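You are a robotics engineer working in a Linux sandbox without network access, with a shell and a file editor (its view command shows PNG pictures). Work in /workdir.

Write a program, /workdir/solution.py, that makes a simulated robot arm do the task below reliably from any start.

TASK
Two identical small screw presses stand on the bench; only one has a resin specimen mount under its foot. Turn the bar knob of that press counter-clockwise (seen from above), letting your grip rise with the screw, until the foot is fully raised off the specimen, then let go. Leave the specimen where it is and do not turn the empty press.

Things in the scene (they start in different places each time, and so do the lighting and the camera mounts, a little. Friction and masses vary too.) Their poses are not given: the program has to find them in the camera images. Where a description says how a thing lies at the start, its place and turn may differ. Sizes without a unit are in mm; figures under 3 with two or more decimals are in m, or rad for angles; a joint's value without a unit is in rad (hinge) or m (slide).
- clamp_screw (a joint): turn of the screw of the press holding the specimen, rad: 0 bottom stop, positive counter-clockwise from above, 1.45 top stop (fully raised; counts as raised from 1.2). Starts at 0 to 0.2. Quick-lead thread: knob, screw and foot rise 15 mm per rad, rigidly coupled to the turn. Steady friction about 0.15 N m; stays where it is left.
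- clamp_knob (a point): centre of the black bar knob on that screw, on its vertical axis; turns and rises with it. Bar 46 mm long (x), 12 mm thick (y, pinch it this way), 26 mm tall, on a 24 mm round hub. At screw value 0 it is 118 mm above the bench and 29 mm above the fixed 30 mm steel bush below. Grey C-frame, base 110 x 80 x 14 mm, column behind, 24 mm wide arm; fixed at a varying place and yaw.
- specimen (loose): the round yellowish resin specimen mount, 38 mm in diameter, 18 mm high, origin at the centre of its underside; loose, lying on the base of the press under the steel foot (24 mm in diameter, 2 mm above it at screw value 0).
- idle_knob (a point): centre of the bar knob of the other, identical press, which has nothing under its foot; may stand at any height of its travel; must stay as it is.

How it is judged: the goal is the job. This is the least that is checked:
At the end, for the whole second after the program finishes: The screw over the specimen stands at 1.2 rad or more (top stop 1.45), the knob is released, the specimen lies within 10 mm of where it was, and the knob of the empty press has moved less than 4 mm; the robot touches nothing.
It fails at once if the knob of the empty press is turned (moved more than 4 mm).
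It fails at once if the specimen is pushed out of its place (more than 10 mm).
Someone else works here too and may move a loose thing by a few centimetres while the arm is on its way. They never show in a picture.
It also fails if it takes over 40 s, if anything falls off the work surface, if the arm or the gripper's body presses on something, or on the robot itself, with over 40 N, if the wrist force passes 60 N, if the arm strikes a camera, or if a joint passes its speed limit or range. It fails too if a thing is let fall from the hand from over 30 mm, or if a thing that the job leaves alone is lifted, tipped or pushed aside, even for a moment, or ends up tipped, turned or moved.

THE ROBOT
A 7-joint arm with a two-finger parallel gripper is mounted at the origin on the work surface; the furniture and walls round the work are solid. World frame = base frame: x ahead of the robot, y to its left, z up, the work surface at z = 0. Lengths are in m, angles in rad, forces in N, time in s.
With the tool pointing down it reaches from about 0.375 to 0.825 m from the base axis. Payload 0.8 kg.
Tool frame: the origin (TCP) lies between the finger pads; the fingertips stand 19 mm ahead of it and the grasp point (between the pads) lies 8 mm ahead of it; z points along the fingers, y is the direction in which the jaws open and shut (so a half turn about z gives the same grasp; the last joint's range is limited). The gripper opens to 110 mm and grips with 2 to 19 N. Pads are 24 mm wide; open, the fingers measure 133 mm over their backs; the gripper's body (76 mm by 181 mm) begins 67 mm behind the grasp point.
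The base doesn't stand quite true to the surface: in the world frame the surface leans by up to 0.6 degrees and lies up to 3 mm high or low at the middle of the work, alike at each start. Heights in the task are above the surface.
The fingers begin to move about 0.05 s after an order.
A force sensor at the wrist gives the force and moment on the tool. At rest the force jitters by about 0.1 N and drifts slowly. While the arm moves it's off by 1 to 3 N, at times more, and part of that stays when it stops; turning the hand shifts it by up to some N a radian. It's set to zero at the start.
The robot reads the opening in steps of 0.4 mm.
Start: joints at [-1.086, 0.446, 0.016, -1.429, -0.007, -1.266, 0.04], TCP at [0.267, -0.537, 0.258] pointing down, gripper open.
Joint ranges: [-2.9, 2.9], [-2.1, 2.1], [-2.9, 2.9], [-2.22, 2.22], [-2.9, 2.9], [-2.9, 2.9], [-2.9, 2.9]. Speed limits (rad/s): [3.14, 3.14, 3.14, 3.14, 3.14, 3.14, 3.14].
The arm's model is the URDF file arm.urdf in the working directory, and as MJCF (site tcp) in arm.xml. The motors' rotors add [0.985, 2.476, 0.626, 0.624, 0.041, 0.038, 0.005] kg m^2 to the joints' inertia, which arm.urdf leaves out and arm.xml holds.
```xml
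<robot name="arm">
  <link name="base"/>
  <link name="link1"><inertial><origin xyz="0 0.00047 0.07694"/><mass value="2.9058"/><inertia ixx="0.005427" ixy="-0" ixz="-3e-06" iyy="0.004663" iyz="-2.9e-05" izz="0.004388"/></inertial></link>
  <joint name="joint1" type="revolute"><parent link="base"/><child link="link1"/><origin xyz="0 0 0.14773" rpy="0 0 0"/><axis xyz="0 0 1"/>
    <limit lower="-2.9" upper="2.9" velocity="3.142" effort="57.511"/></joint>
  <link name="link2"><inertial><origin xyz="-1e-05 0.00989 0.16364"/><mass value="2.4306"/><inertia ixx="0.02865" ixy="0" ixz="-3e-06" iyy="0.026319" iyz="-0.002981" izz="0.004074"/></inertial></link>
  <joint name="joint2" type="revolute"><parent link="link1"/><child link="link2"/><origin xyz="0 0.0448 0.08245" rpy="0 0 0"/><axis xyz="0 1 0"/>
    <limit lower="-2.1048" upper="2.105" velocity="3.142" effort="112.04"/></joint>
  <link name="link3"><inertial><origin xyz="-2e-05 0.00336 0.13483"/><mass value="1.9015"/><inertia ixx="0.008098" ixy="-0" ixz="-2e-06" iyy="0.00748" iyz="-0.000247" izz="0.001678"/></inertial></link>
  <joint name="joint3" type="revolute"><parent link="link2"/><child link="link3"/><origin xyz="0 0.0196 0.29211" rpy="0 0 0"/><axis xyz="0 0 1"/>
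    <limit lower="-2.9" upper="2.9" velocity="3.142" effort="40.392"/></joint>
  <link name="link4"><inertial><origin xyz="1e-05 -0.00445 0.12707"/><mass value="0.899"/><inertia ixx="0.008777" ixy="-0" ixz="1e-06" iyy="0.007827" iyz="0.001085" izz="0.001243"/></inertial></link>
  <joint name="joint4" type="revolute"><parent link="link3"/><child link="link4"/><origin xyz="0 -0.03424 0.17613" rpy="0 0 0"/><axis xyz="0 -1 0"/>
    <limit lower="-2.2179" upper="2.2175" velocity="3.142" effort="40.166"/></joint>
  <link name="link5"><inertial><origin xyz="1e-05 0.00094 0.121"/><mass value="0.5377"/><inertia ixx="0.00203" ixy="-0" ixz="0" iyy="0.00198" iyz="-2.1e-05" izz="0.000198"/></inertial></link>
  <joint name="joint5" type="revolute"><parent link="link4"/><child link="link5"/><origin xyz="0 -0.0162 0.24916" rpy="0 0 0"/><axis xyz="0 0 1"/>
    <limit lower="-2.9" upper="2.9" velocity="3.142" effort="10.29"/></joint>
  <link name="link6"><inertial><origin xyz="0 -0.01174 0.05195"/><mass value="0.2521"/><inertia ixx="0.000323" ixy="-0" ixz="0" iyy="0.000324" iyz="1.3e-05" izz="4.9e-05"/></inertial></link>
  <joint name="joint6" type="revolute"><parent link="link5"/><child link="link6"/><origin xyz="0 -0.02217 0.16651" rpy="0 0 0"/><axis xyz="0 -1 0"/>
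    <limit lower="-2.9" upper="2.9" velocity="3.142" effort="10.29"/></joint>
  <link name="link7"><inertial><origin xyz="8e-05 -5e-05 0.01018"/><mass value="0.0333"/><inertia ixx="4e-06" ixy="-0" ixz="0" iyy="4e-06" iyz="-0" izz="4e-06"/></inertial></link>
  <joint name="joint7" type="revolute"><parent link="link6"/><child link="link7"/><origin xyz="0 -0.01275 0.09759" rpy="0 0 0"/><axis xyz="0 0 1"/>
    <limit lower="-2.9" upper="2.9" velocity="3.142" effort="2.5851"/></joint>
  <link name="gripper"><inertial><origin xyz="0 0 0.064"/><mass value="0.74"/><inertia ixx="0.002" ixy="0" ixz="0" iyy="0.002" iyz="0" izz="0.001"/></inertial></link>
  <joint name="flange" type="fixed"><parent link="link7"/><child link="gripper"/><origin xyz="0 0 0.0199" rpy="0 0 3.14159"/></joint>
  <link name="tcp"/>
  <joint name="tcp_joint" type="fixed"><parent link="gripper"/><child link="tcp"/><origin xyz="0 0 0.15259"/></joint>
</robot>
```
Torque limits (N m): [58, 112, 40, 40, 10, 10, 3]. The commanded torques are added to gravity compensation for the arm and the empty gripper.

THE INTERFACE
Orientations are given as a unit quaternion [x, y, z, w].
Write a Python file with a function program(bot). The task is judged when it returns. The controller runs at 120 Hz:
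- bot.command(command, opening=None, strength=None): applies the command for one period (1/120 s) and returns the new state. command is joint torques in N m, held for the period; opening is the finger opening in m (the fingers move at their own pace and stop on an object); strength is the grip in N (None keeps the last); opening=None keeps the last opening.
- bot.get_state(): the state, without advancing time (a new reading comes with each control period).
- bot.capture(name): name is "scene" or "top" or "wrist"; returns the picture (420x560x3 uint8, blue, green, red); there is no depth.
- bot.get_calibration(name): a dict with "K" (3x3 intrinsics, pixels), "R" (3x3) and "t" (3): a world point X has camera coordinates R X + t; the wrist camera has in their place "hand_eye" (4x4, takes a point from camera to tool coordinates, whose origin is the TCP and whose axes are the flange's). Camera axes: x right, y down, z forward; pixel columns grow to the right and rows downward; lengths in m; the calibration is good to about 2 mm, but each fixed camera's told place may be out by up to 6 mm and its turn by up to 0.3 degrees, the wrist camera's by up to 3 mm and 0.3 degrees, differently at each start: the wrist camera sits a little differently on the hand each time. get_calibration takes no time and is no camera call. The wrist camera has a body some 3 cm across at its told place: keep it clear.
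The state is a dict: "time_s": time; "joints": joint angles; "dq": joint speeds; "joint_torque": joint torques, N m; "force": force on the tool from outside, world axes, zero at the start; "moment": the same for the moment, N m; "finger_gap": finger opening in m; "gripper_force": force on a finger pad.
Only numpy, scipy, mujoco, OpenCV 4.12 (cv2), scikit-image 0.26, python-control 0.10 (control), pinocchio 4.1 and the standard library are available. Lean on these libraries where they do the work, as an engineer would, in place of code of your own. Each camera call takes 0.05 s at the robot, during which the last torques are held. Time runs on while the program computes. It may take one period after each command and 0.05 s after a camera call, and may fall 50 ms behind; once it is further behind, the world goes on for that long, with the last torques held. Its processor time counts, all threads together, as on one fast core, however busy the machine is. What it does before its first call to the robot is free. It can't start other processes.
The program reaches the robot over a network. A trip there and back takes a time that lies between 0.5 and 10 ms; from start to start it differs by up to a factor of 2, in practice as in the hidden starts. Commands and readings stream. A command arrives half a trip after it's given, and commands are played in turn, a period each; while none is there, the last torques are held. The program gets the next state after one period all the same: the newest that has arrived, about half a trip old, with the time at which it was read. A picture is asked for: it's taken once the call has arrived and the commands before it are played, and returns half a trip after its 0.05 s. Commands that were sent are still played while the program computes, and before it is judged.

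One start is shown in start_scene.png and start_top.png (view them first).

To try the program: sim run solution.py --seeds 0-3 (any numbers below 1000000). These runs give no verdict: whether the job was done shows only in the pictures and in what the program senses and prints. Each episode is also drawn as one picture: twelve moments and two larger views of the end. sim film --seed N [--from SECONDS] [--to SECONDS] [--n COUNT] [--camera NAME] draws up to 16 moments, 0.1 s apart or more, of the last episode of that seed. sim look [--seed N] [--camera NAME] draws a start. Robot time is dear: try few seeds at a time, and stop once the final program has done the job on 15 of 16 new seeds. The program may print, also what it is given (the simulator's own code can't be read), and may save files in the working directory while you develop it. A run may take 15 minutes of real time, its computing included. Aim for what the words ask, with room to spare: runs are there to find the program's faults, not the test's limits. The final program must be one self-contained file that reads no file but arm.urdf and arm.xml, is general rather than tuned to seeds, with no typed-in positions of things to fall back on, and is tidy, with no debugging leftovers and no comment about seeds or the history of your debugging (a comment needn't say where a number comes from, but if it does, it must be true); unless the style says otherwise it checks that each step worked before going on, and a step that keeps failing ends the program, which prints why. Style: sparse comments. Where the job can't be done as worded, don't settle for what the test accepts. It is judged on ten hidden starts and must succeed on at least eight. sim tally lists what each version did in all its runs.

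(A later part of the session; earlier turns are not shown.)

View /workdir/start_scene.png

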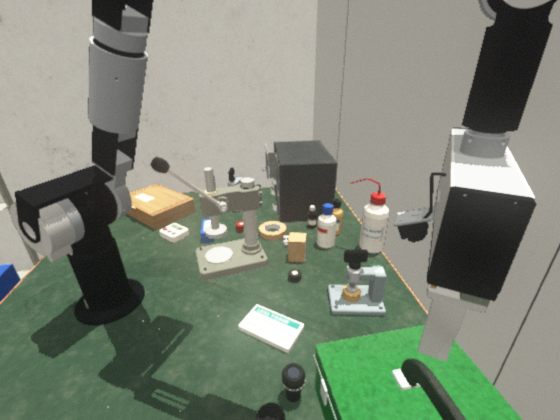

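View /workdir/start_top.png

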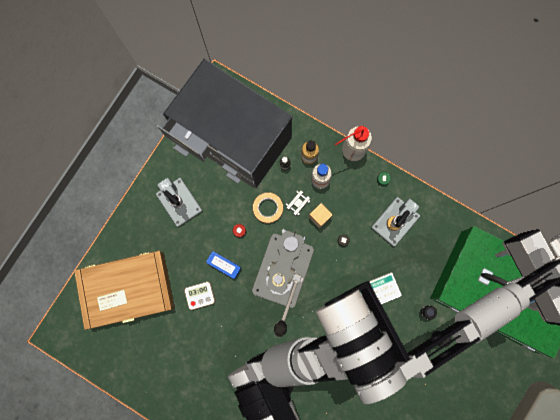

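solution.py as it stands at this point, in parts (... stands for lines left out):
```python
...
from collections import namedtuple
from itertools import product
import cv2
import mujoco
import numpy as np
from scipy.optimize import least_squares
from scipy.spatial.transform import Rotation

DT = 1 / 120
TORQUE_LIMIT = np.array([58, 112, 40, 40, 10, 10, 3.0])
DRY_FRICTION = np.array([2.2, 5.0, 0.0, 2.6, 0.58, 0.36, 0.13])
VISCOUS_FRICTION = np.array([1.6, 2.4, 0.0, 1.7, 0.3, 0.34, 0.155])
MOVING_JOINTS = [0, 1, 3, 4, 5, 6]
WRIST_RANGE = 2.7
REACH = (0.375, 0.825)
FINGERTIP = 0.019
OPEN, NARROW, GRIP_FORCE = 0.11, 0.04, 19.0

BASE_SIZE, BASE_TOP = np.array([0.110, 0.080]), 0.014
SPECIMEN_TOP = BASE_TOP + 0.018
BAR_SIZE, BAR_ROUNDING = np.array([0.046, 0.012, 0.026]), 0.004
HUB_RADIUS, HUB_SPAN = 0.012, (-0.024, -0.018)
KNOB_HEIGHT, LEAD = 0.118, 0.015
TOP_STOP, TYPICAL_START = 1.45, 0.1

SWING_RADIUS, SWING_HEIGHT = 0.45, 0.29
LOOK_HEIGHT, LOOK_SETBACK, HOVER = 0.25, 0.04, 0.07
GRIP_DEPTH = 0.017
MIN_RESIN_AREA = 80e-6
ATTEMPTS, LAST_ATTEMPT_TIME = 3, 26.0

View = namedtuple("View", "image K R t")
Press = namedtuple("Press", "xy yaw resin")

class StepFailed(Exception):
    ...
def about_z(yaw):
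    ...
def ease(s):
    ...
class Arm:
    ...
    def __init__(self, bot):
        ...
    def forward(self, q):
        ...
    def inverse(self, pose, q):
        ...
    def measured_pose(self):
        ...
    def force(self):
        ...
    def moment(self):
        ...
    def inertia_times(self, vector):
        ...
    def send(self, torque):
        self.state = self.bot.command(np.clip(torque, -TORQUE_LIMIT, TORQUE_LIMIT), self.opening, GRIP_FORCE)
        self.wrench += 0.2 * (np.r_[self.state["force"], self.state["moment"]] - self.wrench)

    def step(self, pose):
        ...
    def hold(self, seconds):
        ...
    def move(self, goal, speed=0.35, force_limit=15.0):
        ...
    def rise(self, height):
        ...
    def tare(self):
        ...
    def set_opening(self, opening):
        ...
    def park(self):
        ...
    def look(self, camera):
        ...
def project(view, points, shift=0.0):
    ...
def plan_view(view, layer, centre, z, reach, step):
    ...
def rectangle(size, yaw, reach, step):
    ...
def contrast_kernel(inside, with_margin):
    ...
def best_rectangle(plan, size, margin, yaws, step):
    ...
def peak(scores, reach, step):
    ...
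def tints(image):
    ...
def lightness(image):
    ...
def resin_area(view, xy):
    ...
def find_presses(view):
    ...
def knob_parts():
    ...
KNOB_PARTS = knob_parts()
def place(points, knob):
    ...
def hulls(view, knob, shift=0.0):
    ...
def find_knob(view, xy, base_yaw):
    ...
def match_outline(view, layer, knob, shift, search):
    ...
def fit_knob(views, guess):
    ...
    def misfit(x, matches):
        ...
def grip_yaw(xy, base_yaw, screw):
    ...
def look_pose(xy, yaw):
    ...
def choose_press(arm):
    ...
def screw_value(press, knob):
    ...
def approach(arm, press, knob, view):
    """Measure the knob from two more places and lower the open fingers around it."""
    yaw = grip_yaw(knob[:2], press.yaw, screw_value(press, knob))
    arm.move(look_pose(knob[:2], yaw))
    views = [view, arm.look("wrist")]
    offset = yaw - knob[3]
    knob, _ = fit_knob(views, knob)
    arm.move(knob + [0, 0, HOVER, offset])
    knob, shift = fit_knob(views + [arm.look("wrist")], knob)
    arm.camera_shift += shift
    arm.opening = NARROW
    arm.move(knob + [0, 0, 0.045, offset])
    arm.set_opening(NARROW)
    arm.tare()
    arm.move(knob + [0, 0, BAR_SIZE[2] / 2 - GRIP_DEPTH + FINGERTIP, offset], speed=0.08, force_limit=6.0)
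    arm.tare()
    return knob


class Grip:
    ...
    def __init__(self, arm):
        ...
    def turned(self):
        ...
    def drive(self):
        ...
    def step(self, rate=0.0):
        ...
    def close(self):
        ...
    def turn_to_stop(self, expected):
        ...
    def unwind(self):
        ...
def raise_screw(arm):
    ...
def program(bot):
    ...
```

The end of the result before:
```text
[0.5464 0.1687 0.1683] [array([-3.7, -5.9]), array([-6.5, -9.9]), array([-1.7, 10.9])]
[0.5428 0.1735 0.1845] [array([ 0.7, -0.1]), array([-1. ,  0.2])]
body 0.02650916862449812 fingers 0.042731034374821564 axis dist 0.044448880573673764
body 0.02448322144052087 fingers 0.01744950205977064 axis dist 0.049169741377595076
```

```bash
cd /workdir; python - <<'E'
s=open('solution.py').read()
def rep(a,b):
    global s
    assert s.count(a)==1,a
    s=s.replace(a,b)
rep("OPEN, NARROW, GRIP_FORCE = 0.11, 0.04, 19.0","OPEN, HALF_OPEN, NARROW = 0.11, 0.065, 0.04\nGRIP_FORCE = 19.0")
rep("    arm.move(knob + [0, 0, HOVER, offset])\n","    arm.set_opening(HALF_OPEN)\n    arm.move(knob + [0, 0, HOVER, offset])\n")
rep("GRIP_DEPTH = 0.017","GRIP_DEPTH = 0.015")
rep("3, 26.0","3, 24.0")
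rep("MOVING_JOINTS = [0, 1, 3, 4, 5, 6]","MOVING_JOINTS = [0, 1, 3, 4, 5, 6]  # the third joint is held still")
rep("""        self.wrench += 0.2""","""        self.wrench += 0.2""")
open('solution.py','w').write(s)
E
cat solution.py
```

```bash
cd /workdir; sim run solution.py --seeds 1000-1003
```

```text
"""Raise the screw of the press that holds the specimen.

The top camera finds the presses, the wrist camera confirms the specimen and
measures the knob, and the hand follows the thread until it feels the top stop.
"""
from collections import namedtuple
from itertools import product

import cv2
import mujoco
import numpy as np
from scipy.optimize import least_squares
from scipy.spatial.transform import Rotation

DT = 1 / 120
TORQUE_LIMIT = np.array([58, 112, 40, 40, 10, 10, 3.0])
DRY_FRICTION = np.array([2.2, 5.0, 0.0, 2.6, 0.58, 0.36, 0.13])
VISCOUS_FRICTION = np.array([1.6, 2.4, 0.0, 1.7, 0.3, 0.34, 0.155])
MOVING_JOINTS = [0, 1, 3, 4, 5, 6]  # the third joint is held still
WRIST_RANGE = 2.7
REACH = (0.375, 0.825)
FINGERTIP = 0.019
OPEN, HALF_OPEN, NARROW = 0.11, 0.065, 0.04
GRIP_FORCE = 19.0

BASE_SIZE, BASE_TOP = np.array([0.110, 0.080]), 0.014
SPECIMEN_TOP = BASE_TOP + 0.018
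BAR_SIZE, BAR_ROUNDING = np.array([0.046, 0.012, 0.026]), 0.004
HUB_RADIUS, HUB_SPAN = 0.012, (-0.024, -0.018)
KNOB_HEIGHT, LEAD = 0.118, 0.015
TOP_STOP, TYPICAL_START = 1.45, 0.1

SWING_RADIUS, SWING_HEIGHT = 0.45, 0.29
LOOK_HEIGHT, LOOK_SETBACK, HOVER = 0.25, 0.04, 0.07
GRIP_DEPTH = 0.015
MIN_RESIN_AREA = 80e-6
ATTEMPTS, LAST_ATTEMPT_TIME = 3, 24.0

View = namedtuple("View", "image K R t")
Press = namedtuple("Press", "xy yaw resin")


class StepFailed(Exception):
    pass


def about_z(yaw):
    c, s = np.cos(yaw), np.sin(yaw)
    return np.array([[c, -s, 0], [s, c, 0], [0, 0, 1]])


def ease(s):
    return s ** 3 * (10 - 15 * s + 6 * s * s)


class Arm:
    """Torque servo for a downward-pointing tool. A pose is (x, y, z, yaw) of the TCP."""

    def __init__(self, bot):
        self.model = mujoco.MjModel.from_xml_path("arm.xml")
        self.model.opt.gravity[:] = 0
        self.data = mujoco.MjData(self.model)
        self.bot = bot
        self.state = bot.get_state()
        position, rotation = self.forward(self.state["joints"])
        self.pose = np.r_[position, np.arctan2(rotation[1, 0], rotation[0, 0])]
        self.q = self.inverse(self.pose, self.state["joints"])
        self.dq = np.zeros(7)
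        self.integral = np.zeros(7)
        self.opening = OPEN
        self.wrench = np.zeros(6)
        self.bias = np.zeros(6)
        self.camera_shift = np.zeros(3)

    def forward(self, q):
        self.data.qpos[:] = q
        mujoco.mj_kinematics(self.model, self.data)
        site = self.data.site("tcp")
        return site.xpos.copy(), site.xmat.reshape(3, 3).copy()

    def inverse(self, pose, q):
        q = q.copy()
        goal = about_z(pose[3]) @ np.diag([1, -1, -1])
        jacobian = np.zeros((6, 7))
        for _ in range(2):
            position, rotation = self.forward(q)
            mujoco.mj_comPos(self.model, self.data)
            mujoco.mj_jacSite(self.model, self.data, jacobian[:3], jacobian[3:], 0)
            error = np.r_[pose[:3] - position, Rotation.from_matrix(goal @ rotation.T).as_rotvec()]
            q[MOVING_JOINTS] += np.linalg.solve(jacobian[:, MOVING_JOINTS], error)
        return q

    def measured_pose(self):
        position, rotation = self.forward(self.state["joints"])
        relative = about_z(-self.pose[3]) @ rotation
        return np.r_[position, self.pose[3] + np.arctan2(relative[1, 0], relative[0, 0])]

    @property
    def force(self):
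        return self.wrench[:3] - self.bias[:3]

    @property
    def moment(self):
        return self.wrench[3:] - self.bias[3:]

    def inertia_times(self, vector):
        result = np.zeros(7)
        mujoco.mj_mulM(self.model, self.data, result, vector)
        return result

    def send(self, torque):
        self.state = self.bot.command(np.clip(torque, -TORQUE_LIMIT, TORQUE_LIMIT), self.opening, GRIP_FORCE)
        self.wrench += 0.2 * (np.r_[self.state["force"], self.state["moment"]] - self.wrench)

    def step(self, pose):
        q = self.inverse(pose, self.q)
        dq = (q - self.q) / DT
        ddq = np.clip((dq - self.dq) / DT, -12, 12)
        error = self.q - self.state["joints"]
        rate_error = self.dq - self.state["dq"]
        self.data.qpos[:], self.data.qvel[:] = q, dq
        mujoco.mj_forward(self.model, self.data)

        spring = self.inertia_times(400 * error)
        spring[6] += 1.5 * error[6]
        self.integral = np.clip(self.integral + 3 * DT * spring, -0.1 * TORQUE_LIMIT, 0.1 * TORQUE_LIMIT)
        friction = 0.8 * DRY_FRICTION * np.tanh((dq + 8 * error) / 0.01) + VISCOUS_FRICTION * dq
        inertial = self.inertia_times(ddq + 32 * rate_error) + self.data.qfrc_bias
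        self.q, self.dq, self.pose = q, dq, np.array(pose)
        self.send(spring + self.integral + friction + inertial)

    def hold(self, seconds):
        for _ in range(round(seconds / DT)):
            self.step(self.pose)

    def move(self, goal, speed=0.35, force_limit=15.0):
        """Move along an arc about the base; gives up on contact unless force_limit is None."""
        start, end = (np.r_[np.hypot(*p[:2]), np.arctan2(p[1], p[0]), p[2:]] for p in (self.pose, goal))
        change = end - start
        length = np.linalg.norm(change[:3] * [1, max(start[0], end[0]), 1])
        duration = 0.3 + 1.875 * max(length / speed, abs(change[3] - change[1]) / 2.2)
        for s in np.linspace(0, 1, round(duration / DT))[1:]:
            radius, azimuth, z, yaw = start + change * ease(s)
            self.step(np.array([radius * np.cos(azimuth), radius * np.sin(azimuth), z, yaw]))
            if force_limit and np.linalg.norm(self.force) > force_limit:
                raise StepFailed(f"unexpected contact near {self.pose[:3].round(3)}")

    def rise(self, height):
        self.move(np.r_[self.pose[:2], max(height, self.pose[2]), self.pose[3]], speed=0.25, force_limit=None)

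    def tare(self):
        self.hold(0.2)
        self.bias = self.wrench.copy()

    def set_opening(self, opening):
        self.opening = opening
        for _ in range(round(2.0 / DT)):
            if abs(self.state["finger_gap"] - opening) < 0.002:
                return
            self.step(self.pose)
        raise StepFailed("the fingers did not reach the ordered opening")

    def park(self):
        """Settle, then leave the arm to gravity compensation and joint friction."""
        self.hold(0.25)
        self.integral[:] = 0
        for _ in range(4):
            self.send(np.zeros(7))

    def look(self, camera):
        self.park()
        image = self.bot.capture(camera)
        self.state = self.bot.get_state()
        calibration = self.bot.get_calibration(camera)
        if camera != "wrist":
            return View(image, calibration["K"], calibration["R"], calibration["t"])
        position, rotation = self.forward(self.state["joints"])
        hand_eye = calibration["hand_eye"]
        R = (rotation @ hand_eye[:3, :3]).T
        return View(image, calibration["K"], R, self.camera_shift - R @ (position + rotation @ hand_eye[:3, 3]))


def project(view, points, shift=0.0):
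    pixels = (points @ view.R.T + view.t + shift) @ view.K.T
    return pixels[:, :2] / pixels[:, 2:]


def plan_view(view, layer, centre, z, reach, step):
    """Resample an image layer on a level square; rows run along x and columns along y."""
    half = round(reach / step)
    corner = np.r_[np.asarray(centre) - half * step, z]
    homography = view.K @ np.c_[view.R[:, 1] * step, view.R[:, 0] * step, view.R @ corner + view.t]
    return cv2.warpPerspective(layer, homography, (2 * half + 1,) * 2, borderMode=cv2.BORDER_REPLICATE,
                               flags=cv2.INTER_LINEAR | cv2.WARP_INVERSE_MAP)


def rectangle(size, yaw, reach, step):
    half = round(reach / step)
    x, y = np.mgrid[-half:half + 1, -half:half + 1] * step
    along, across = x * np.cos(yaw) + y * np.sin(yaw), y * np.cos(yaw) - x * np.sin(yaw)
    return (np.clip((size[0] / 2 - abs(along)) / step + 0.5, 0, 1)
            * np.clip((size[1] / 2 - abs(across)) / step + 0.5, 0, 1)).astype(np.float32)


def contrast_kernel(inside, with_margin):
    margin = with_margin - inside
    return inside / inside.sum() - margin / margin.sum()


def best_rectangle(plan, size, margin, yaws, step):
    """Per cell, the best contrast between a rectangle and its margin, and the yaw that gives it."""
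    reach = np.linalg.norm(size + 2 * margin) / 2
    scores = np.array([cv2.filter2D(plan, -1, contrast_kernel(
        rectangle(size, yaw, reach, step), rectangle(size + 2 * margin, yaw, reach, step))) for yaw in yaws])
    return scores.max(0), yaws[scores.argmax(0)]


def peak(scores, reach, step):
    """The highest cell within reach of the middle, and its offset from the middle."""
    offsets = (np.moveaxis(np.indices(scores.shape), 0, -1) - len(scores) // 2) * step
    near = np.linalg.norm(offsets, axis=-1) <= reach
    cell = np.unravel_index(np.where(near, scores, -np.inf).argmax(), scores.shape)
    return cell, offsets[cell]


def tints(image):
    """Green and yellow cast of each pixel, largely free of its brightness."""
    blue, green, red = cv2.split(image.astype(np.float32))
    total = blue + green + red + 15
    return (green - (blue + red) / 2) / total, (red - blue) / (total + 45)


def lightness(image):
    """Log brightness with green counted extra, so that the knob is darker than shadowed bench."""
    blue, green, red = cv2.split(cv2.GaussianBlur(image.astype(np.float32), (0, 0), 0.7))
    return np.log((blue + green + red) / 3 + 3 * np.maximum(green - (blue + red) / 2, 0) + 20)


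def resin_area(view, xy):
    """Area at specimen height around a screw axis that is yellower than the press."""
    step, reach = 0.001, 0.04
    yellow = plan_view(view, tints(view.image)[1], xy, SPECIMEN_TOP, reach, step)
    near = np.hypot(*(np.indices(yellow.shape) * step - reach)) < reach
    yellow = cv2.medianBlur(yellow, 3)[near]
    return np.count_nonzero(yellow > np.median(yellow) + 0.07) * step ** 2


def find_presses(view):
    """Grey base plates with a dark bar above them, the one showing most resin first."""
    green, yellow = tints(view.image)
    bench = np.median(green[green > 0.05])
    grey = (np.clip(1.5 - 2 * green / bench, 0, 1) * (abs(yellow) < 0.12)).astype(np.float32)
    dark = -lightness(view.image)
    centre, reach, step = np.array([0.3, 0.0]), 0.7, 0.005
    plates, rough_yaws = best_rectangle(plan_view(view, grey, centre, BASE_TOP, reach, step),
                                        BASE_SIZE, 0.012, np.arange(0, np.pi, np.pi / 12), step)
    presses = []
    for _ in range(5):
        cell, offset = peak(plates, reach, step)
        cv2.circle(plates, (int(cell[1]), int(cell[0])), round(BASE_SIZE[1] / step), -1, -1)
        xy = centre + offset
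        scores, yaws = best_rectangle(plan_view(view, grey, xy, BASE_TOP, 0.09, 0.002),
                                      BASE_SIZE, 0.008, rough_yaws[cell] + np.linspace(-0.24, 0.24, 17), 0.002)
        cell, offset = peak(scores, 0.012, 0.002)
        if scores[cell] < 0.52 or not REACH[0] < np.linalg.norm(xy) < REACH[1]:
            continue
        xy, yaw = xy + offset, yaws[cell]
        scores, _ = best_rectangle(plan_view(view, dark, xy, KNOB_HEIGHT, 0.06, 0.002),
                                   BAR_SIZE[:2], 0.008, np.arange(0, np.pi, np.pi / 12), 0.002)
        cell, offset = peak(scores, 0.025, 0.002)
        if scores[cell] > 0.25:
            presses.append(Press(xy + offset, yaw, resin_area(view, xy + offset)))
    return sorted(presses, key=lambda press: -press.resin)


def knob_parts():
    """Surface points of the bar and of the hub, both convex, in the knob's frame."""
    angles = np.linspace(0, 2 * np.pi, 24, endpoint=False)
    ball = np.array([[np.cos(a) * np.cos(b), np.sin(a) * np.cos(b), np.sin(b)]
                     for a in angles[::2] for b in np.linspace(-np.pi / 2, np.pi / 2, 7)])
    corners = np.array(list(product((-1, 1), repeat=3))) * (BAR_SIZE / 2 - BAR_ROUNDING)
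    hub = np.array([[HUB_RADIUS * np.cos(a), HUB_RADIUS * np.sin(a), z] for a in angles for z in HUB_SPAN])
    return (corners[:, None] + BAR_ROUNDING * ball).reshape(-1, 3), hub


KNOB_PARTS = knob_parts()


def place(points, knob):
    return points @ about_z(knob[3]).T + knob[:3]


def hulls(view, knob, shift=0.0):
    """For each part of the knob, its outline's corners in the knob's frame and in the picture."""
    for part in KNOB_PARTS:
        pixels = project(view, place(part, knob), shift).astype(np.float32)
        index = cv2.convexHull(pixels, returnPoints=False).ravel()
        yield part[index], pixels[index]


def find_knob(view, xy, base_yaw):
    """Rough knob pose (x, y, z, yaw) from the silhouette that matches best near xy."""
    half, search = 75, 45
    screws = np.arange(-0.15, TOP_STOP + 0.2, 0.07)
    centre = project(view, np.array([[*xy, KNOB_HEIGHT + LEAD * np.mean(screws)]]))[0]
    window = cv2.getRectSubPix(-lightness(view.image), (2 * (half + search) + 1,) * 2, tuple(centre))
    matches = []
    for screw in screws:
        knob = np.r_[xy, KNOB_HEIGHT + LEAD * screw, base_yaw + screw]
        mask = np.zeros((2 * half + 1,) * 2, np.uint8)
        for _, pixels in hulls(view, knob):
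            cv2.fillConvexPoly(mask, np.round(pixels - centre + half).astype(np.int32), 1)
        grown = cv2.dilate(mask, cv2.getStructuringElement(cv2.MORPH_ELLIPSE, (13, 13)))
        kernel = contrast_kernel(mask.astype(np.float32), grown.astype(np.float32))
        _, score, _, where = cv2.minMaxLoc(cv2.matchTemplate(window, kernel, cv2.TM_CCORR))
        matches.append((score, knob, np.array(where) - search))
    score, knob, slide = max(matches, key=lambda match: match[0])
    if score < 0.3:
        raise StepFailed("the wrist camera does not see the knob")
    eye = -view.R.T @ view.t
    ray = view.R.T @ np.linalg.solve(view.K, np.r_[project(view, knob[None, :3])[0] + slide, 1])
    return np.r_[eye + ray * (knob[2] - eye[2]) / ray[2], knob[3]]


def match_outline(view, layer, knob, shift, search):
    """Points on the knob's outline, their outward normals and the picture edges found along these."""
    outlines = list(hulls(view, knob, shift))
    points, normals = [], []
    for (corners, pixels), (_, other) in zip(outlines, outlines[::-1]):
        sides, spans = np.roll(pixels, -1, 0) - pixels, np.roll(corners, -1, 0) - corners
        lengths = np.linalg.norm(sides, axis=1) + 1e-9
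        ends = np.cumsum(lengths)
        stations = np.arange(0, ends[-1], 2.5)
        side = np.searchsorted(ends, stations, side="right")
        share = (1 - (ends[side] - stations) / lengths[side])[:, None]
        exposed = [cv2.pointPolygonTest(other, tuple(pixel), True) < -2
                   for pixel in pixels[side] + share * sides[side]]
        points.append((corners[side] + share * spans[side])[exposed])
        normals.append((sides[side, ::-1] * [1, -1] / lengths[side, None])[exposed])
    points, normals = np.vstack(points), np.vstack(normals)
    pixels = project(view, place(points, knob), shift)
    offsets = np.arange(-search, search + 0.1, 0.25)
    probes = (pixels[:, None] + offsets[:, None] * normals[:, None]).astype(np.float32)
    profiles = cv2.remap(layer, probes, None, cv2.INTER_CUBIC, borderMode=cv2.BORDER_REPLICATE)
    slopes = np.gradient(profiles, offsets, axis=1)
    found = offsets[(slopes * np.exp(-0.5 * (offsets / search) ** 2)).argmax(1)]
    return points, normals, pixels + found[:, None] * normals


def fit_knob(views, guess):
    """Fit the knob's outline in all views; returns its pose and the wrist camera's mounting error.

    The unknowns are that pose (x[:4]), that error (x[4:7]) and the blur of the outline (x[7]).
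    """
    layers = [lightness(view.image) for view in views]
    prior = np.r_[guess, 0, 0, 0, 0]
    spread = np.array([0.02, 0.02, 0.006, 0.3, 0.003, 0.003, 0.001, 0.5])

    def misfit(x, matches):
        return np.concatenate([((project(view, place(points, x), x[4:7]) - edges) * normals).sum(1) + x[7]
                               for view, (points, normals, edges) in zip(views, matches)])

    x = prior
    for search in (10, 6, 3, 3):
        matches = [match_outline(view, layer, x, x[4:7], search) for view, layer in zip(views, layers)]
        x = least_squares(lambda x: np.r_[misfit(x, matches) / 3, (x - prior) / spread], x, x_scale=spread,
                          loss="soft_l1", f_scale=0.25, ftol=1e-4).x
    agreement = np.mean(abs(misfit(x, matches)) < 1.2)
    if agreement < 0.6:
        raise StepFailed(f"only {agreement:.0%} of the knob's outline matches the pictures")
    return x[:4], x[4:7]


def grip_yaw(xy, base_yaw, screw):
    """Of the grips that leave the wrist room to turn, the one that keeps the camera most inboard."""
    azimuth = np.arctan2(xy[1], xy[0])
    travel = max(TOP_STOP - screw, 0) + 0.1
    middles = (base_yaw + screw + travel / 2 - azimuth) % np.pi + np.pi * np.array([-1, 0])
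    middle = max(middles[abs(middles) + travel / 2 <= WRIST_RANGE], key=abs)
    return azimuth + middle - travel / 2


def look_pose(xy, yaw):
    """Set back towards the robot, which gives parallax and room from whatever stands behind the press."""
    return np.r_[xy * (1 - LOOK_SETBACK / np.linalg.norm(xy)), LOOK_HEIGHT, yaw]


def choose_press(arm):
    """Return the press with the specimen under its foot, its rough knob pose and a side view of it."""
    for _ in range(ATTEMPTS):
        presses = find_presses(arm.look("top"))
        if presses:
            break
    else:
        raise StepFailed("the top camera shows no press")
    plain_from_above = len(presses) > 1 and presses[1].resin < MIN_RESIN_AREA < presses[0].resin / 3
    for press in presses[:2]:
        inward = SWING_RADIUS / np.linalg.norm(arm.pose[:2])
        arm.move(np.r_[arm.pose[:2] * inward, SWING_HEIGHT, arm.pose[3]])
        yaw = grip_yaw(press.xy, press.yaw, TYPICAL_START)
        arm.move(look_pose(press.xy, yaw + TOP_STOP - TYPICAL_START), speed=0.55)
        view = arm.look("wrist")
        try:
            knob = find_knob(view, press.xy, press.yaw)
        except StepFailed as reason:
            print(f"passing over {press.xy.round(3)}: {reason}")
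            continue
        area = resin_area(view, knob[:2])
        print(f"press at {knob[:2].round(3)} shows {area * 1e6:.0f} mm2 of resin")
        if area > MIN_RESIN_AREA or (plain_from_above and press is presses[0]):
            return press, knob, view
    raise StepFailed("no press with a specimen was found")


def screw_value(press, knob):
    return knob[3] - press.yaw


def approach(arm, press, knob, view):
    """Measure the knob from two more places and lower the open fingers around it."""
    yaw = grip_yaw(knob[:2], press.yaw, screw_value(press, knob))
    arm.move(look_pose(knob[:2], yaw))
    views = [view, arm.look("wrist")]
    offset = yaw - knob[3]
    knob, _ = fit_knob(views, knob)
    arm.set_opening(HALF_OPEN)
    arm.move(knob + [0, 0, HOVER, offset])
    knob, shift = fit_knob(views + [arm.look("wrist")], knob)
    arm.camera_shift += shift
    arm.opening = NARROW
    arm.move(knob + [0, 0, 0.045, offset])
    arm.set_opening(NARROW)
    arm.tare()
    arm.move(knob + [0, 0, BAR_SIZE[2] / 2 - GRIP_DEPTH + FINGERTIP, offset], speed=0.08, force_limit=6.0)
    arm.tare()
    return knob


class Grip:
    """Holds the knob, rising with the thread and yielding to forces that the model leaves over."""

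    def __init__(self, arm):
        self.arm = arm
        self.origin = arm.pose.copy()
        self.give = np.zeros(3)
        self.ordered = 0.0

    @property
    def turned(self):
        return self.arm.measured_pose()[3] - self.origin[3]

    @property
    def drive(self):
        """Moment on the screw, including what a pull on the knob adds through the thread."""
        return -self.arm.moment[2] - LEAD * self.arm.force[2]

    def step(self, rate=0.0):
        force = self.arm.force
        if np.linalg.norm(force) > 30:
            raise StepFailed("the knob resists with too much force")
        excess = force - np.clip(force, -1.0, 1.0)
        self.give = np.clip(self.give + 0.0006 * excess * DT, -0.008, 0.008)
        self.ordered += rate * DT
        self.arm.step(self.origin + np.r_[self.give + [0, 0, LEAD * self.ordered], self.ordered])

    def close(self):
        self.arm.opening = 0.0
        held = 0.0
        for _ in range(round(2.5 / DT)):
            self.step()
            held = held + DT if self.arm.state["gripper_force"] > 0.7 * GRIP_FORCE else 0.0
            if held > 0.3:
                break
        gap = self.arm.state["finger_gap"]
        if held <= 0.3 or abs(gap - BAR_SIZE[1]) > 0.003:
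            raise StepFailed(f"the fingers closed to {gap * 1e3:.1f} mm, which is not the bar")

    def turn_to_stop(self, expected):
        """Turn until the moment climbs clear of the running friction."""
        running, rate = [], 0.0
        while self.ordered < expected + 0.25:
            wanted = 0.6 if self.ordered < expected - 0.25 else 0.2
            rate += np.clip(wanted - rate, -1.5 * DT, 0.8 * DT)
            self.step(rate)
            if self.ordered > 0.15:
                running.append(self.drive)
            friction = np.median(running) if len(running) > 30 else 0.22
            if self.drive > friction + 0.12:
                print(f"stop felt after {self.turned:.2f} rad, running friction {friction:.2f} N m")
                return
            if abs(self.arm.state["finger_gap"] - BAR_SIZE[1]) > 0.005:
                raise StepFailed("the bar slipped in the fingers")
            if abs(self.arm.state["joints"][6]) > WRIST_RANGE + 0.1:
                break
        raise StepFailed(f"no stop felt in {self.turned:.2f} rad")

    def unwind(self):
        """Take the moment off the knob, so that the hand doesn't spring round when it opens."""
        self.arm.integral[6] = 0.0
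        for _ in range(round(0.4 / DT)):
            self.step(np.clip(10 * (self.turned - self.ordered), -0.4, 0.4))


def raise_screw(arm):
    press, knob, view = choose_press(arm)
    for attempt in range(ATTEMPTS):
        at_stop = False
        try:
            knob = approach(arm, press, knob, view)
            print(f"knob at {knob[:3].round(4)}, screw at {screw_value(press, knob):.2f} rad")
            grip = Grip(arm)
            grip.close()
            try:
                grip.turn_to_stop(TOP_STOP - screw_value(press, knob))
                at_stop = True
            finally:
                grip.unwind()
        except StepFailed as reason:
            print(f"attempt {attempt + 1}: {reason}")
        arm.set_opening(NARROW)
        arm.rise(LOOK_HEIGHT - 0.02)
        arm.set_opening(OPEN)

        view = arm.look("wrist")
        knob, _ = fit_knob([view], find_knob(view, knob[:2], press.yaw))
        screw = screw_value(press, knob)
        print(f"screw seen at {screw:.2f} rad, {resin_area(view, knob[:2]) * 1e6:.0f} mm2 of resin in view")
        if at_stop and screw > TOP_STOP - 0.13:
            return
        if arm.state["time_s"] > LAST_ATTEMPT_TIME:
            break
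    raise StepFailed("the screw could not be brought to its top stop")


def program(bot):
    cv2.setNumThreads(1)
    arm = Arm(bot)
    try:
        raise_screw(arm)
        print("done: the foot is fully raised and the knob released")
    except StepFailed as reason:
        print(f"giving up: {reason}")
    arm.park()
```

```text
seed 1000: ran (17.29 s, 1.08 s of it while the program computed)
  peaks (forces smoothed over 0.04 s; joint_speed as a share of its limit): {'wrist_N': 4.96, 'joint_speed': 0.58}
  printed:
    press at [ 0.383 -0.345] shows 556 mm2 of resin
    knob at [ 0.3826 -0.3455  0.1222], screw at 0.21 rad
    stop felt after 1.26 rad, running friction 0.20 N m
    screw seen at 1.47 rad, 562 mm2 of resin in view
    done: the foot is fully raised and the knob released
seed 1001: ran (18.39 s, 1.09 s of it while the program computed)
  peaks (forces smoothed over 0.04 s; joint_speed as a share of its limit): {'wrist_N': 4.07, 'joint_speed': 0.56}
  printed:
    press at [0.414 0.118] shows 423 mm2 of resin
    knob at [0.4122 0.1195 0.1153], screw at 0.04 rad
    stop felt after 1.40 rad, running friction 0.18 N m
    screw seen at 1.45 rad, 419 mm2 of resin in view
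    done: the foot is fully raised and the knob released
seed 1002: ran (17.22 s, 1.09 s of it while the program computed)
  peaks (forces smoothed over 0.04 s; joint_speed as a share of its limit): {'wrist_N': 4.77, 'joint_speed': 0.58}
  printed:
    press at [ 0.482 -0.327] shows 585 mm2 of resin
    knob at [ 0.4829 -0.3251  0.1225], screw at 0.20 rad
    stop felt after 1.26 rad, running friction 0.19 N m
    screw seen at 1.45 rad, 600 mm2 of resin in view
    done: the foot is fully raised and the knob released
seed 1003: ran (18.38 s, 0.97 s of it while the program computed)
  peaks (forces smoothed over 0.04 s; joint_speed as a share of its limit): {'wrist_N': 4.46, 'joint_speed': 0.55}
  printed:
    press at [0.406 0.225] shows 359 mm2 of resin
    knob at [0.4056 0.2255 0.1172], screw at 0.19 rad
    stop felt after 1.28 rad, running friction 0.19 N m
    screw seen at 1.46 rad, 418 mm2 of resin in view
    done: the foot is fully raised and the knob released
seed 1000 drawn, picture: /workdir/pics/film_16_1000.png
seed 1001 drawn, picture: /workdir/pics/film_16_1001.png
seed 1002 drawn, picture: /workdir/pics/film_16_1002.png
seed 1003 drawn, picture: /workdir/pics/film_16_1003.png
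4 run
```

```bash
cd /workdir; sim run solution.py --seeds 1004-1009
```

View /workdir/pics/film_16_1001.png

```text
seed 1004: ran (18.66 s, 1.04 s of it while the program computed)
  peaks (forces smoothed over 0.04 s; joint_speed as a share of its limit): {'wrist_N': 5.2, 'joint_speed': 0.56}
  printed:
    press at [0.465 0.223] shows 380 mm2 of resin
    knob at [0.4646 0.2252 0.1182], screw at 0.11 rad
    stop felt after 1.36 rad, running friction 0.19 N m
    screw seen at 1.46 rad, 520 mm2 of resin in view
    done: the foot is fully raised and the knob released
seed 1005: ran (18.36 s, 1.1 s of it while the program computed)
  peaks (forces smoothed over 0.04 s; joint_speed as a share of its limit): {'wrist_N': 4.03, 'joint_speed': 0.56}
  printed:
    press at [0.408 0.13 ] shows 544 mm2 of resin
    knob at [0.4078 0.1272 0.1186], screw at 0.09 rad
    stop felt after 1.36 rad, running friction 0.19 N m
    screw seen at 1.44 rad, 579 mm2 of resin in view
    done: the foot is fully raised and the knob released
seed 1006: ran (16.87 s, 0.71 s of it while the program computed)
  peaks (forces smoothed over 0.04 s; joint_speed as a share of its limit): {'wrist_N': 5.02, 'joint_speed': 0.56}
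  printed:
    press at [ 0.374 -0.253] shows 428 mm2 of resin
    knob at [ 0.3742 -0.2504  0.1154], screw at 0.08 rad
    stop felt after 1.36 rad, running friction 0.20 N m
    screw seen at 1.44 rad, 490 mm2 of resin in view
    done: the foot is fully raised and the knob released
seed 1007: ran (17.21 s, 0.82 s of it while the program computed)
  peaks (forces smoothed over 0.04 s; joint_speed as a share of its limit): {'wrist_N': 4.54, 'joint_speed': 0.58}
  printed:
    press at [ 0.424 -0.327] shows 575 mm2 of resin
    knob at [ 0.4233 -0.3291  0.1194], screw at 0.11 rad
    stop felt after 1.35 rad, running friction 0.21 N m
    screw seen at 1.45 rad, 574 mm2 of resin in view
    done: the foot is fully raised and the knob released
seed 1008: ran (17.46 s, 0.65 s of it while the program computed)
  peaks (forces smoothed over 0.04 s; joint_speed as a share of its limit): {'wrist_N': 4.98, 'joint_speed': 0.61}
  printed:
    press at [ 0.424 -0.302] shows 514 mm2 of resin
    knob at [ 0.4253 -0.3015  0.1222], screw at 0.17 rad
    stop felt after 1.28 rad, running friction 0.18 N m
    screw seen at 1.45 rad, 437 mm2 of resin in view
    done: the foot is fully raised and the knob released
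seed 1009: ran (18.54 s, 0.91 s of it while the program computed)
  peaks (forces smoothed over 0.04 s; joint_speed as a share of its limit): {'wrist_N': 4.57, 'joint_speed': 0.56}
  printed:
    press at [0.426 0.193] shows 398 mm2 of resin
    knob at [0.4285 0.1936 0.1156], screw at 0.07 rad
    stop felt after 1.40 rad, running friction 0.17 N m
    screw seen at 1.47 rad, 589 mm2 of resin in view
    done: the foot is fully raised and the knob released
seed 1004 drawn, picture: /workdir/pics/film_22_1004.png
seed 1005 drawn, picture: /workdir/pics/film_22_1005.png
seed 1006 drawn, picture: /workdir/pics/film_22_1006.png
seed 1007 drawn, picture: /workdir/pics/film_22_1007.png
seed 1008 drawn, picture: /workdir/pics/film_22_1008.png
seed 1009 drawn, picture: /workdir/pics/film_22_1009.png
6 run
```

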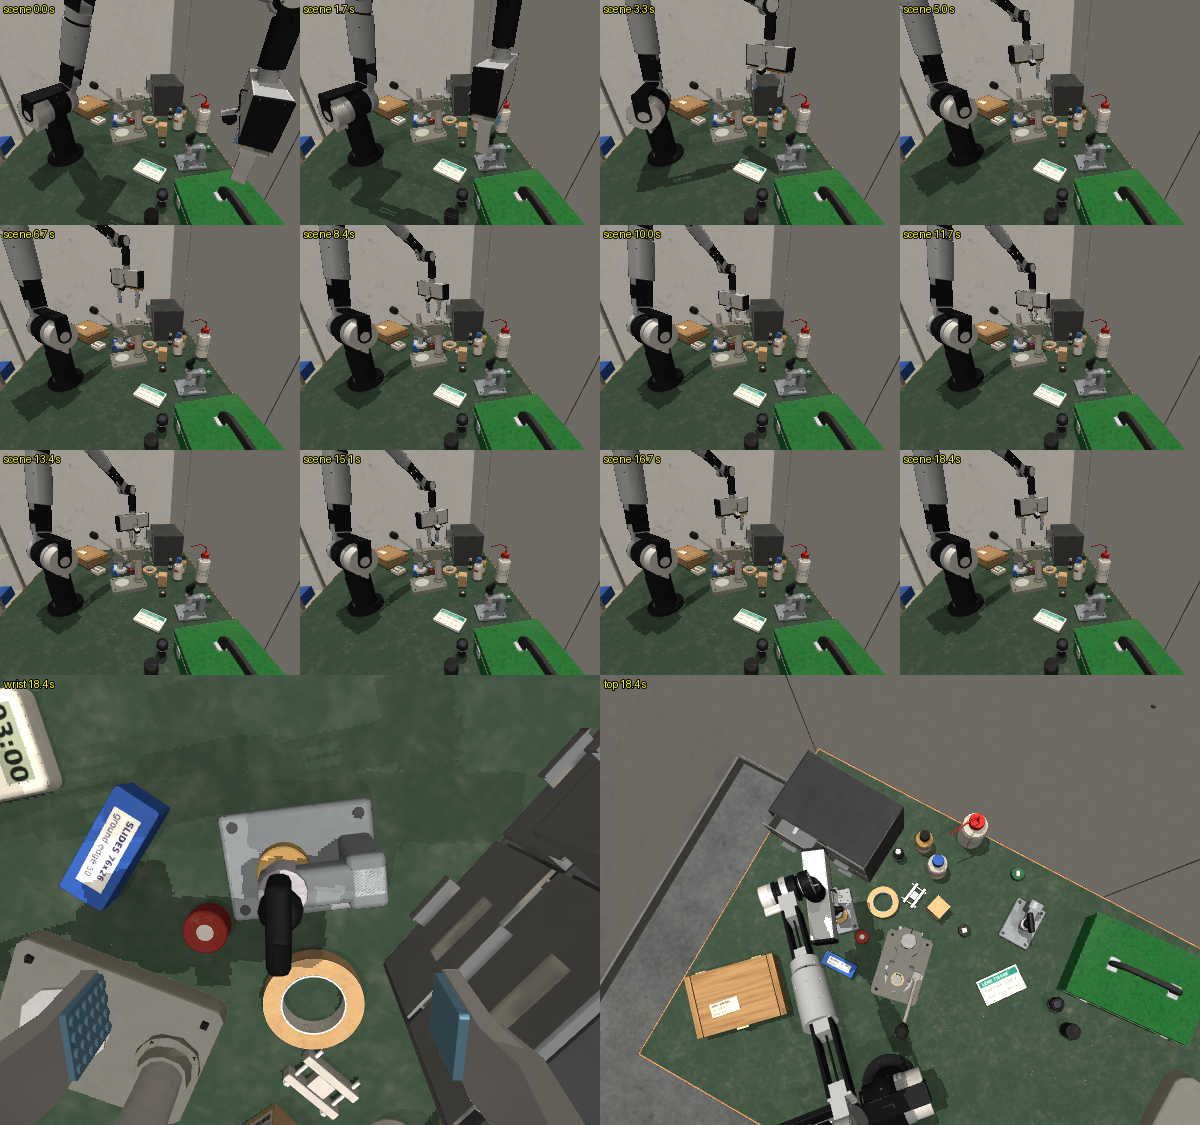

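```bash
cd /workdir; sim run solution.py --seeds 1010-1015; sim tally; python - <<'E'
import cv2,glob,numpy as np
T=[]
for s in range(1000,1016):
    im=cv2.imread(glob.glob(f'pics/film_*_{s}.png')[0])[675:]
    t=np.hstack([im[100:340,170:430],cv2.resize(im[120:300,740:1100],(480,240))]);cv2.putText(t,str(s),(4,18),0,.6,(0,255,255),2);T.append(t)
T+=[T[0]*0]*2
cv2.imwrite('dev/m.png',np.vstack([np.hstack(T[i:i+3]) for i in range(0,18,3)]))
E
```

View /workdir/dev/m.png

```text
seed 1010: ran (16.85 s, 1.1 s of it while the program computed)
  peaks (forces smoothed over 0.04 s; joint_speed as a share of its limit): {'wrist_N': 5.11, 'joint_speed': 0.55}
  printed:
    press at [ 0.393 -0.365] shows 495 mm2 of resin
    knob at [ 0.3937 -0.3642  0.1178], screw at 0.22 rad
    stop felt after 1.25 rad, running friction 0.17 N m
    screw seen at 1.46 rad, 577 mm2 of resin in view
    done: the foot is fully raised and the knob released
seed 1011: ran (17.42 s, 1.19 s of it while the program computed)
  peaks (forces smoothed over 0.04 s; joint_speed as a share of its limit): {'wrist_N': 5.14, 'joint_speed': 0.58}
  printed:
    press at [ 0.448 -0.379] shows 391 mm2 of resin
    knob at [ 0.4476 -0.379   0.1205], screw at 0.13 rad
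    stop felt after 1.32 rad, running friction 0.18 N m
    screw seen at 1.45 rad, 381 mm2 of resin in view
    done: the foot is fully raised and the knob released
seed 1012: ran (18.76 s, 1.02 s of it while the program computed)
  peaks (forces smoothed over 0.04 s; joint_speed as a share of its limit): {'wrist_N': 4.94, 'joint_speed': 0.56}
  printed:
    press at [0.463 0.249] shows 459 mm2 of resin
    knob at [0.4646 0.2508 0.1169], screw at 0.14 rad
    stop felt after 1.32 rad, running friction 0.19 N m
    screw seen at 1.45 rad, 508 mm2 of resin in view
    done: the foot is fully raised and the knob released
seed 1013: ran (18.8 s, 1.17 s of it while the program computed)
  peaks (forces smoothed over 0.04 s; joint_speed as a share of its limit): {'wrist_N': 4.91, 'joint_speed': 0.56}
  printed:
    press at [0.498 0.234] shows 429 mm2 of resin
    knob at [0.499  0.2346 0.1182], screw at 0.14 rad
    stop felt after 1.31 rad, running friction 0.19 N m
    screw seen at 1.44 rad, 467 mm2 of resin in view
    done: the foot is fully raised and the knob released
seed 1014: ran (17.91 s, 0.72 s of it while the program computed)
  peaks (forces smoothed over 0.04 s; joint_speed as a share of its limit): {'wrist_N': 4.53, 'joint_speed': 0.62}
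  printed:
    press at [ 0.359 -0.374] shows 632 mm2 of resin
    knob at [ 0.3591 -0.3719  0.1193], screw at 0.10 rad
    stop felt after 1.35 rad, running friction 0.17 N m
    screw seen at 1.45 rad, 518 mm2 of resin in view
    done: the foot is fully raised and the knob released
seed 1015: ran (17.0 s, 0.81 s of it while the program computed)
  peaks (forces smoothed over 0.04 s; joint_speed as a share of its limit): {'wrist_N': 4.69, 'joint_speed': 0.57}
  printed:
    press at [ 0.486 -0.293] shows 473 mm2 of resin
    knob at [ 0.485  -0.2918  0.1202], screw at 0.15 rad
    stop felt after 1.31 rad, running friction 0.18 N m
    screw seen at 1.46 rad, 430 mm2 of resin in view
    done: the foot is fully raised and the knob released
seed 1010 drawn, picture: /workdir/pics/film_28_1010.png
seed 1011 drawn, picture: /workdir/pics/film_28_1011.png
seed 1012 drawn, picture: /workdir/pics/film_28_1012.png
seed 1013 drawn, picture: /workdir/pics/film_28_1013.png
seed 1014 drawn, picture: /workdir/pics/film_28_1014.png
seed 1015 drawn, picture: /workdir/pics/film_28_1015.png
6 run
version 1, dev/probe.py: 2 runs, on seeds 0-1; peak wrist force 0 N, highest fall 0 mm, largest shift of a thing to be left alone 0 mm
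version 2, dev/survey.py: 1 runs, on seeds 2; peak wrist force 2 N, highest fall 0 mm, largest shift of a thing to be left alone 0 mm
version 3, dev/survey.py: 1 runs, on seeds 2; peak wrist force 2 N, highest fall 0 mm, largest shift of a thing to be left alone 0 mm
version 4, dev/logged.py: 2 runs, on seeds 1-2; peak wrist force 9 N, highest fall 0 mm, largest shift of a thing to be left alone 0 mm
version 5, dev/logged.py: 3 runs, on seeds 13,19-20; peak wrist force 5 N, highest fall 0 mm, largest shift of a thing to be left alone 0 mm
version 6, dev/logged.py: 3 runs, on seeds 18,28,42; peak wrist force 5 N, highest fall 0 mm, largest shift of a thing to be left alone 0 mm
version 7, solution.py as it stands: 16 runs, on seeds 1000-1015; peak wrist force 5 N, highest fall 0 mm, largest shift of a thing to be left alone 0 mm
```

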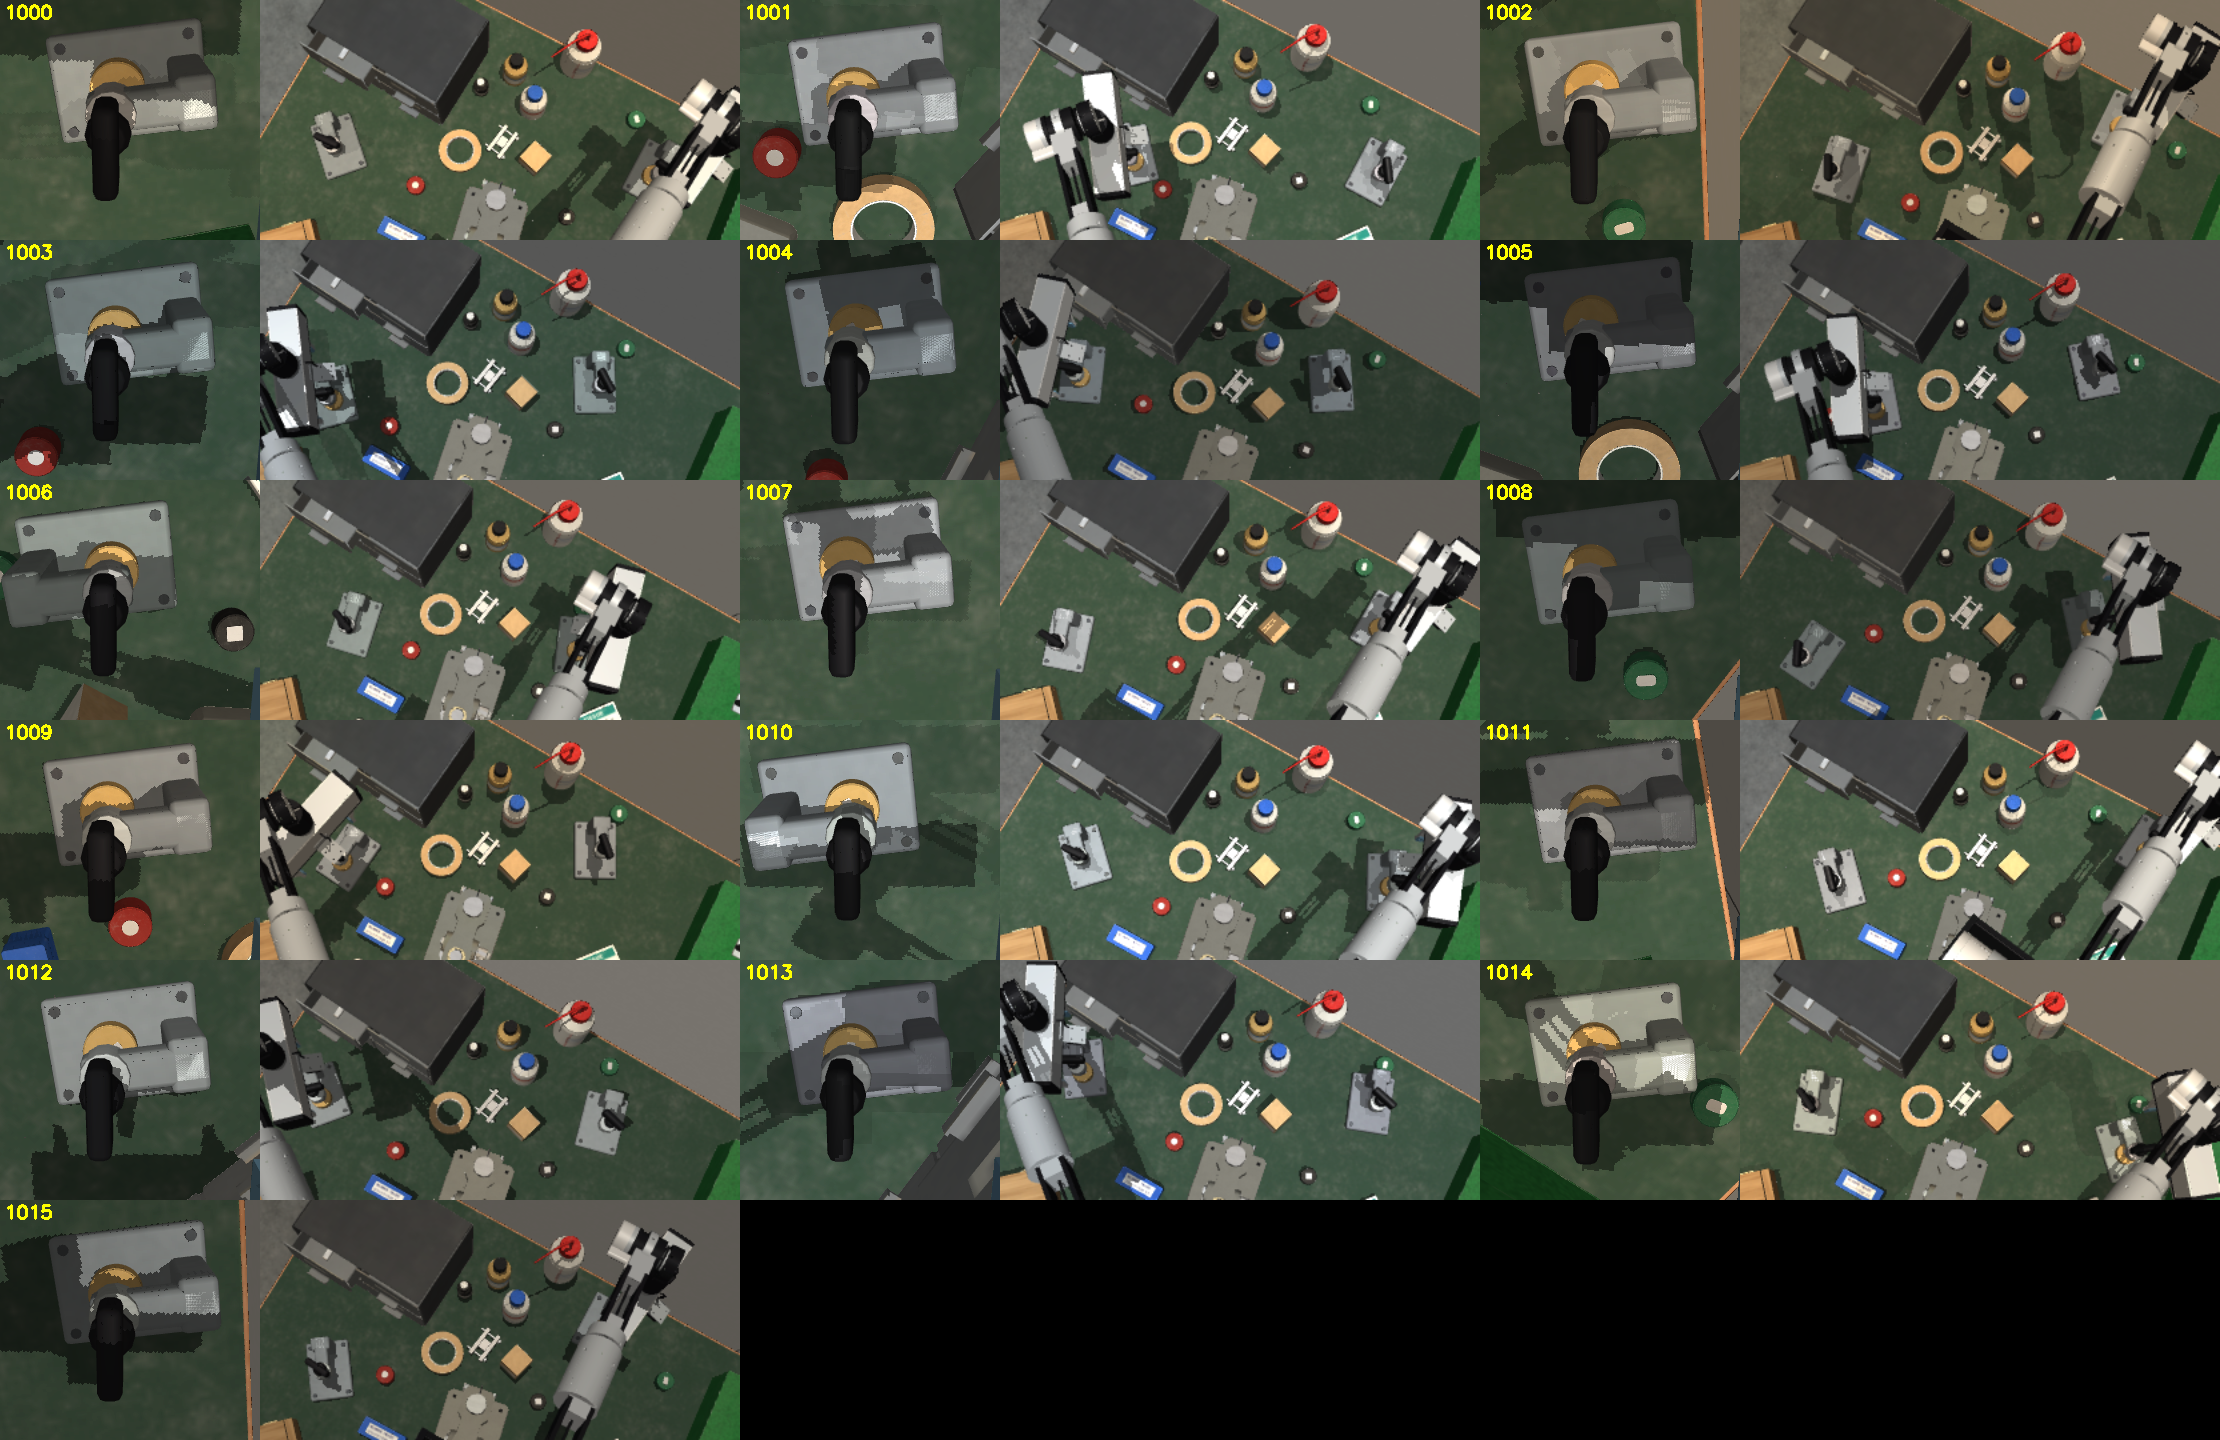

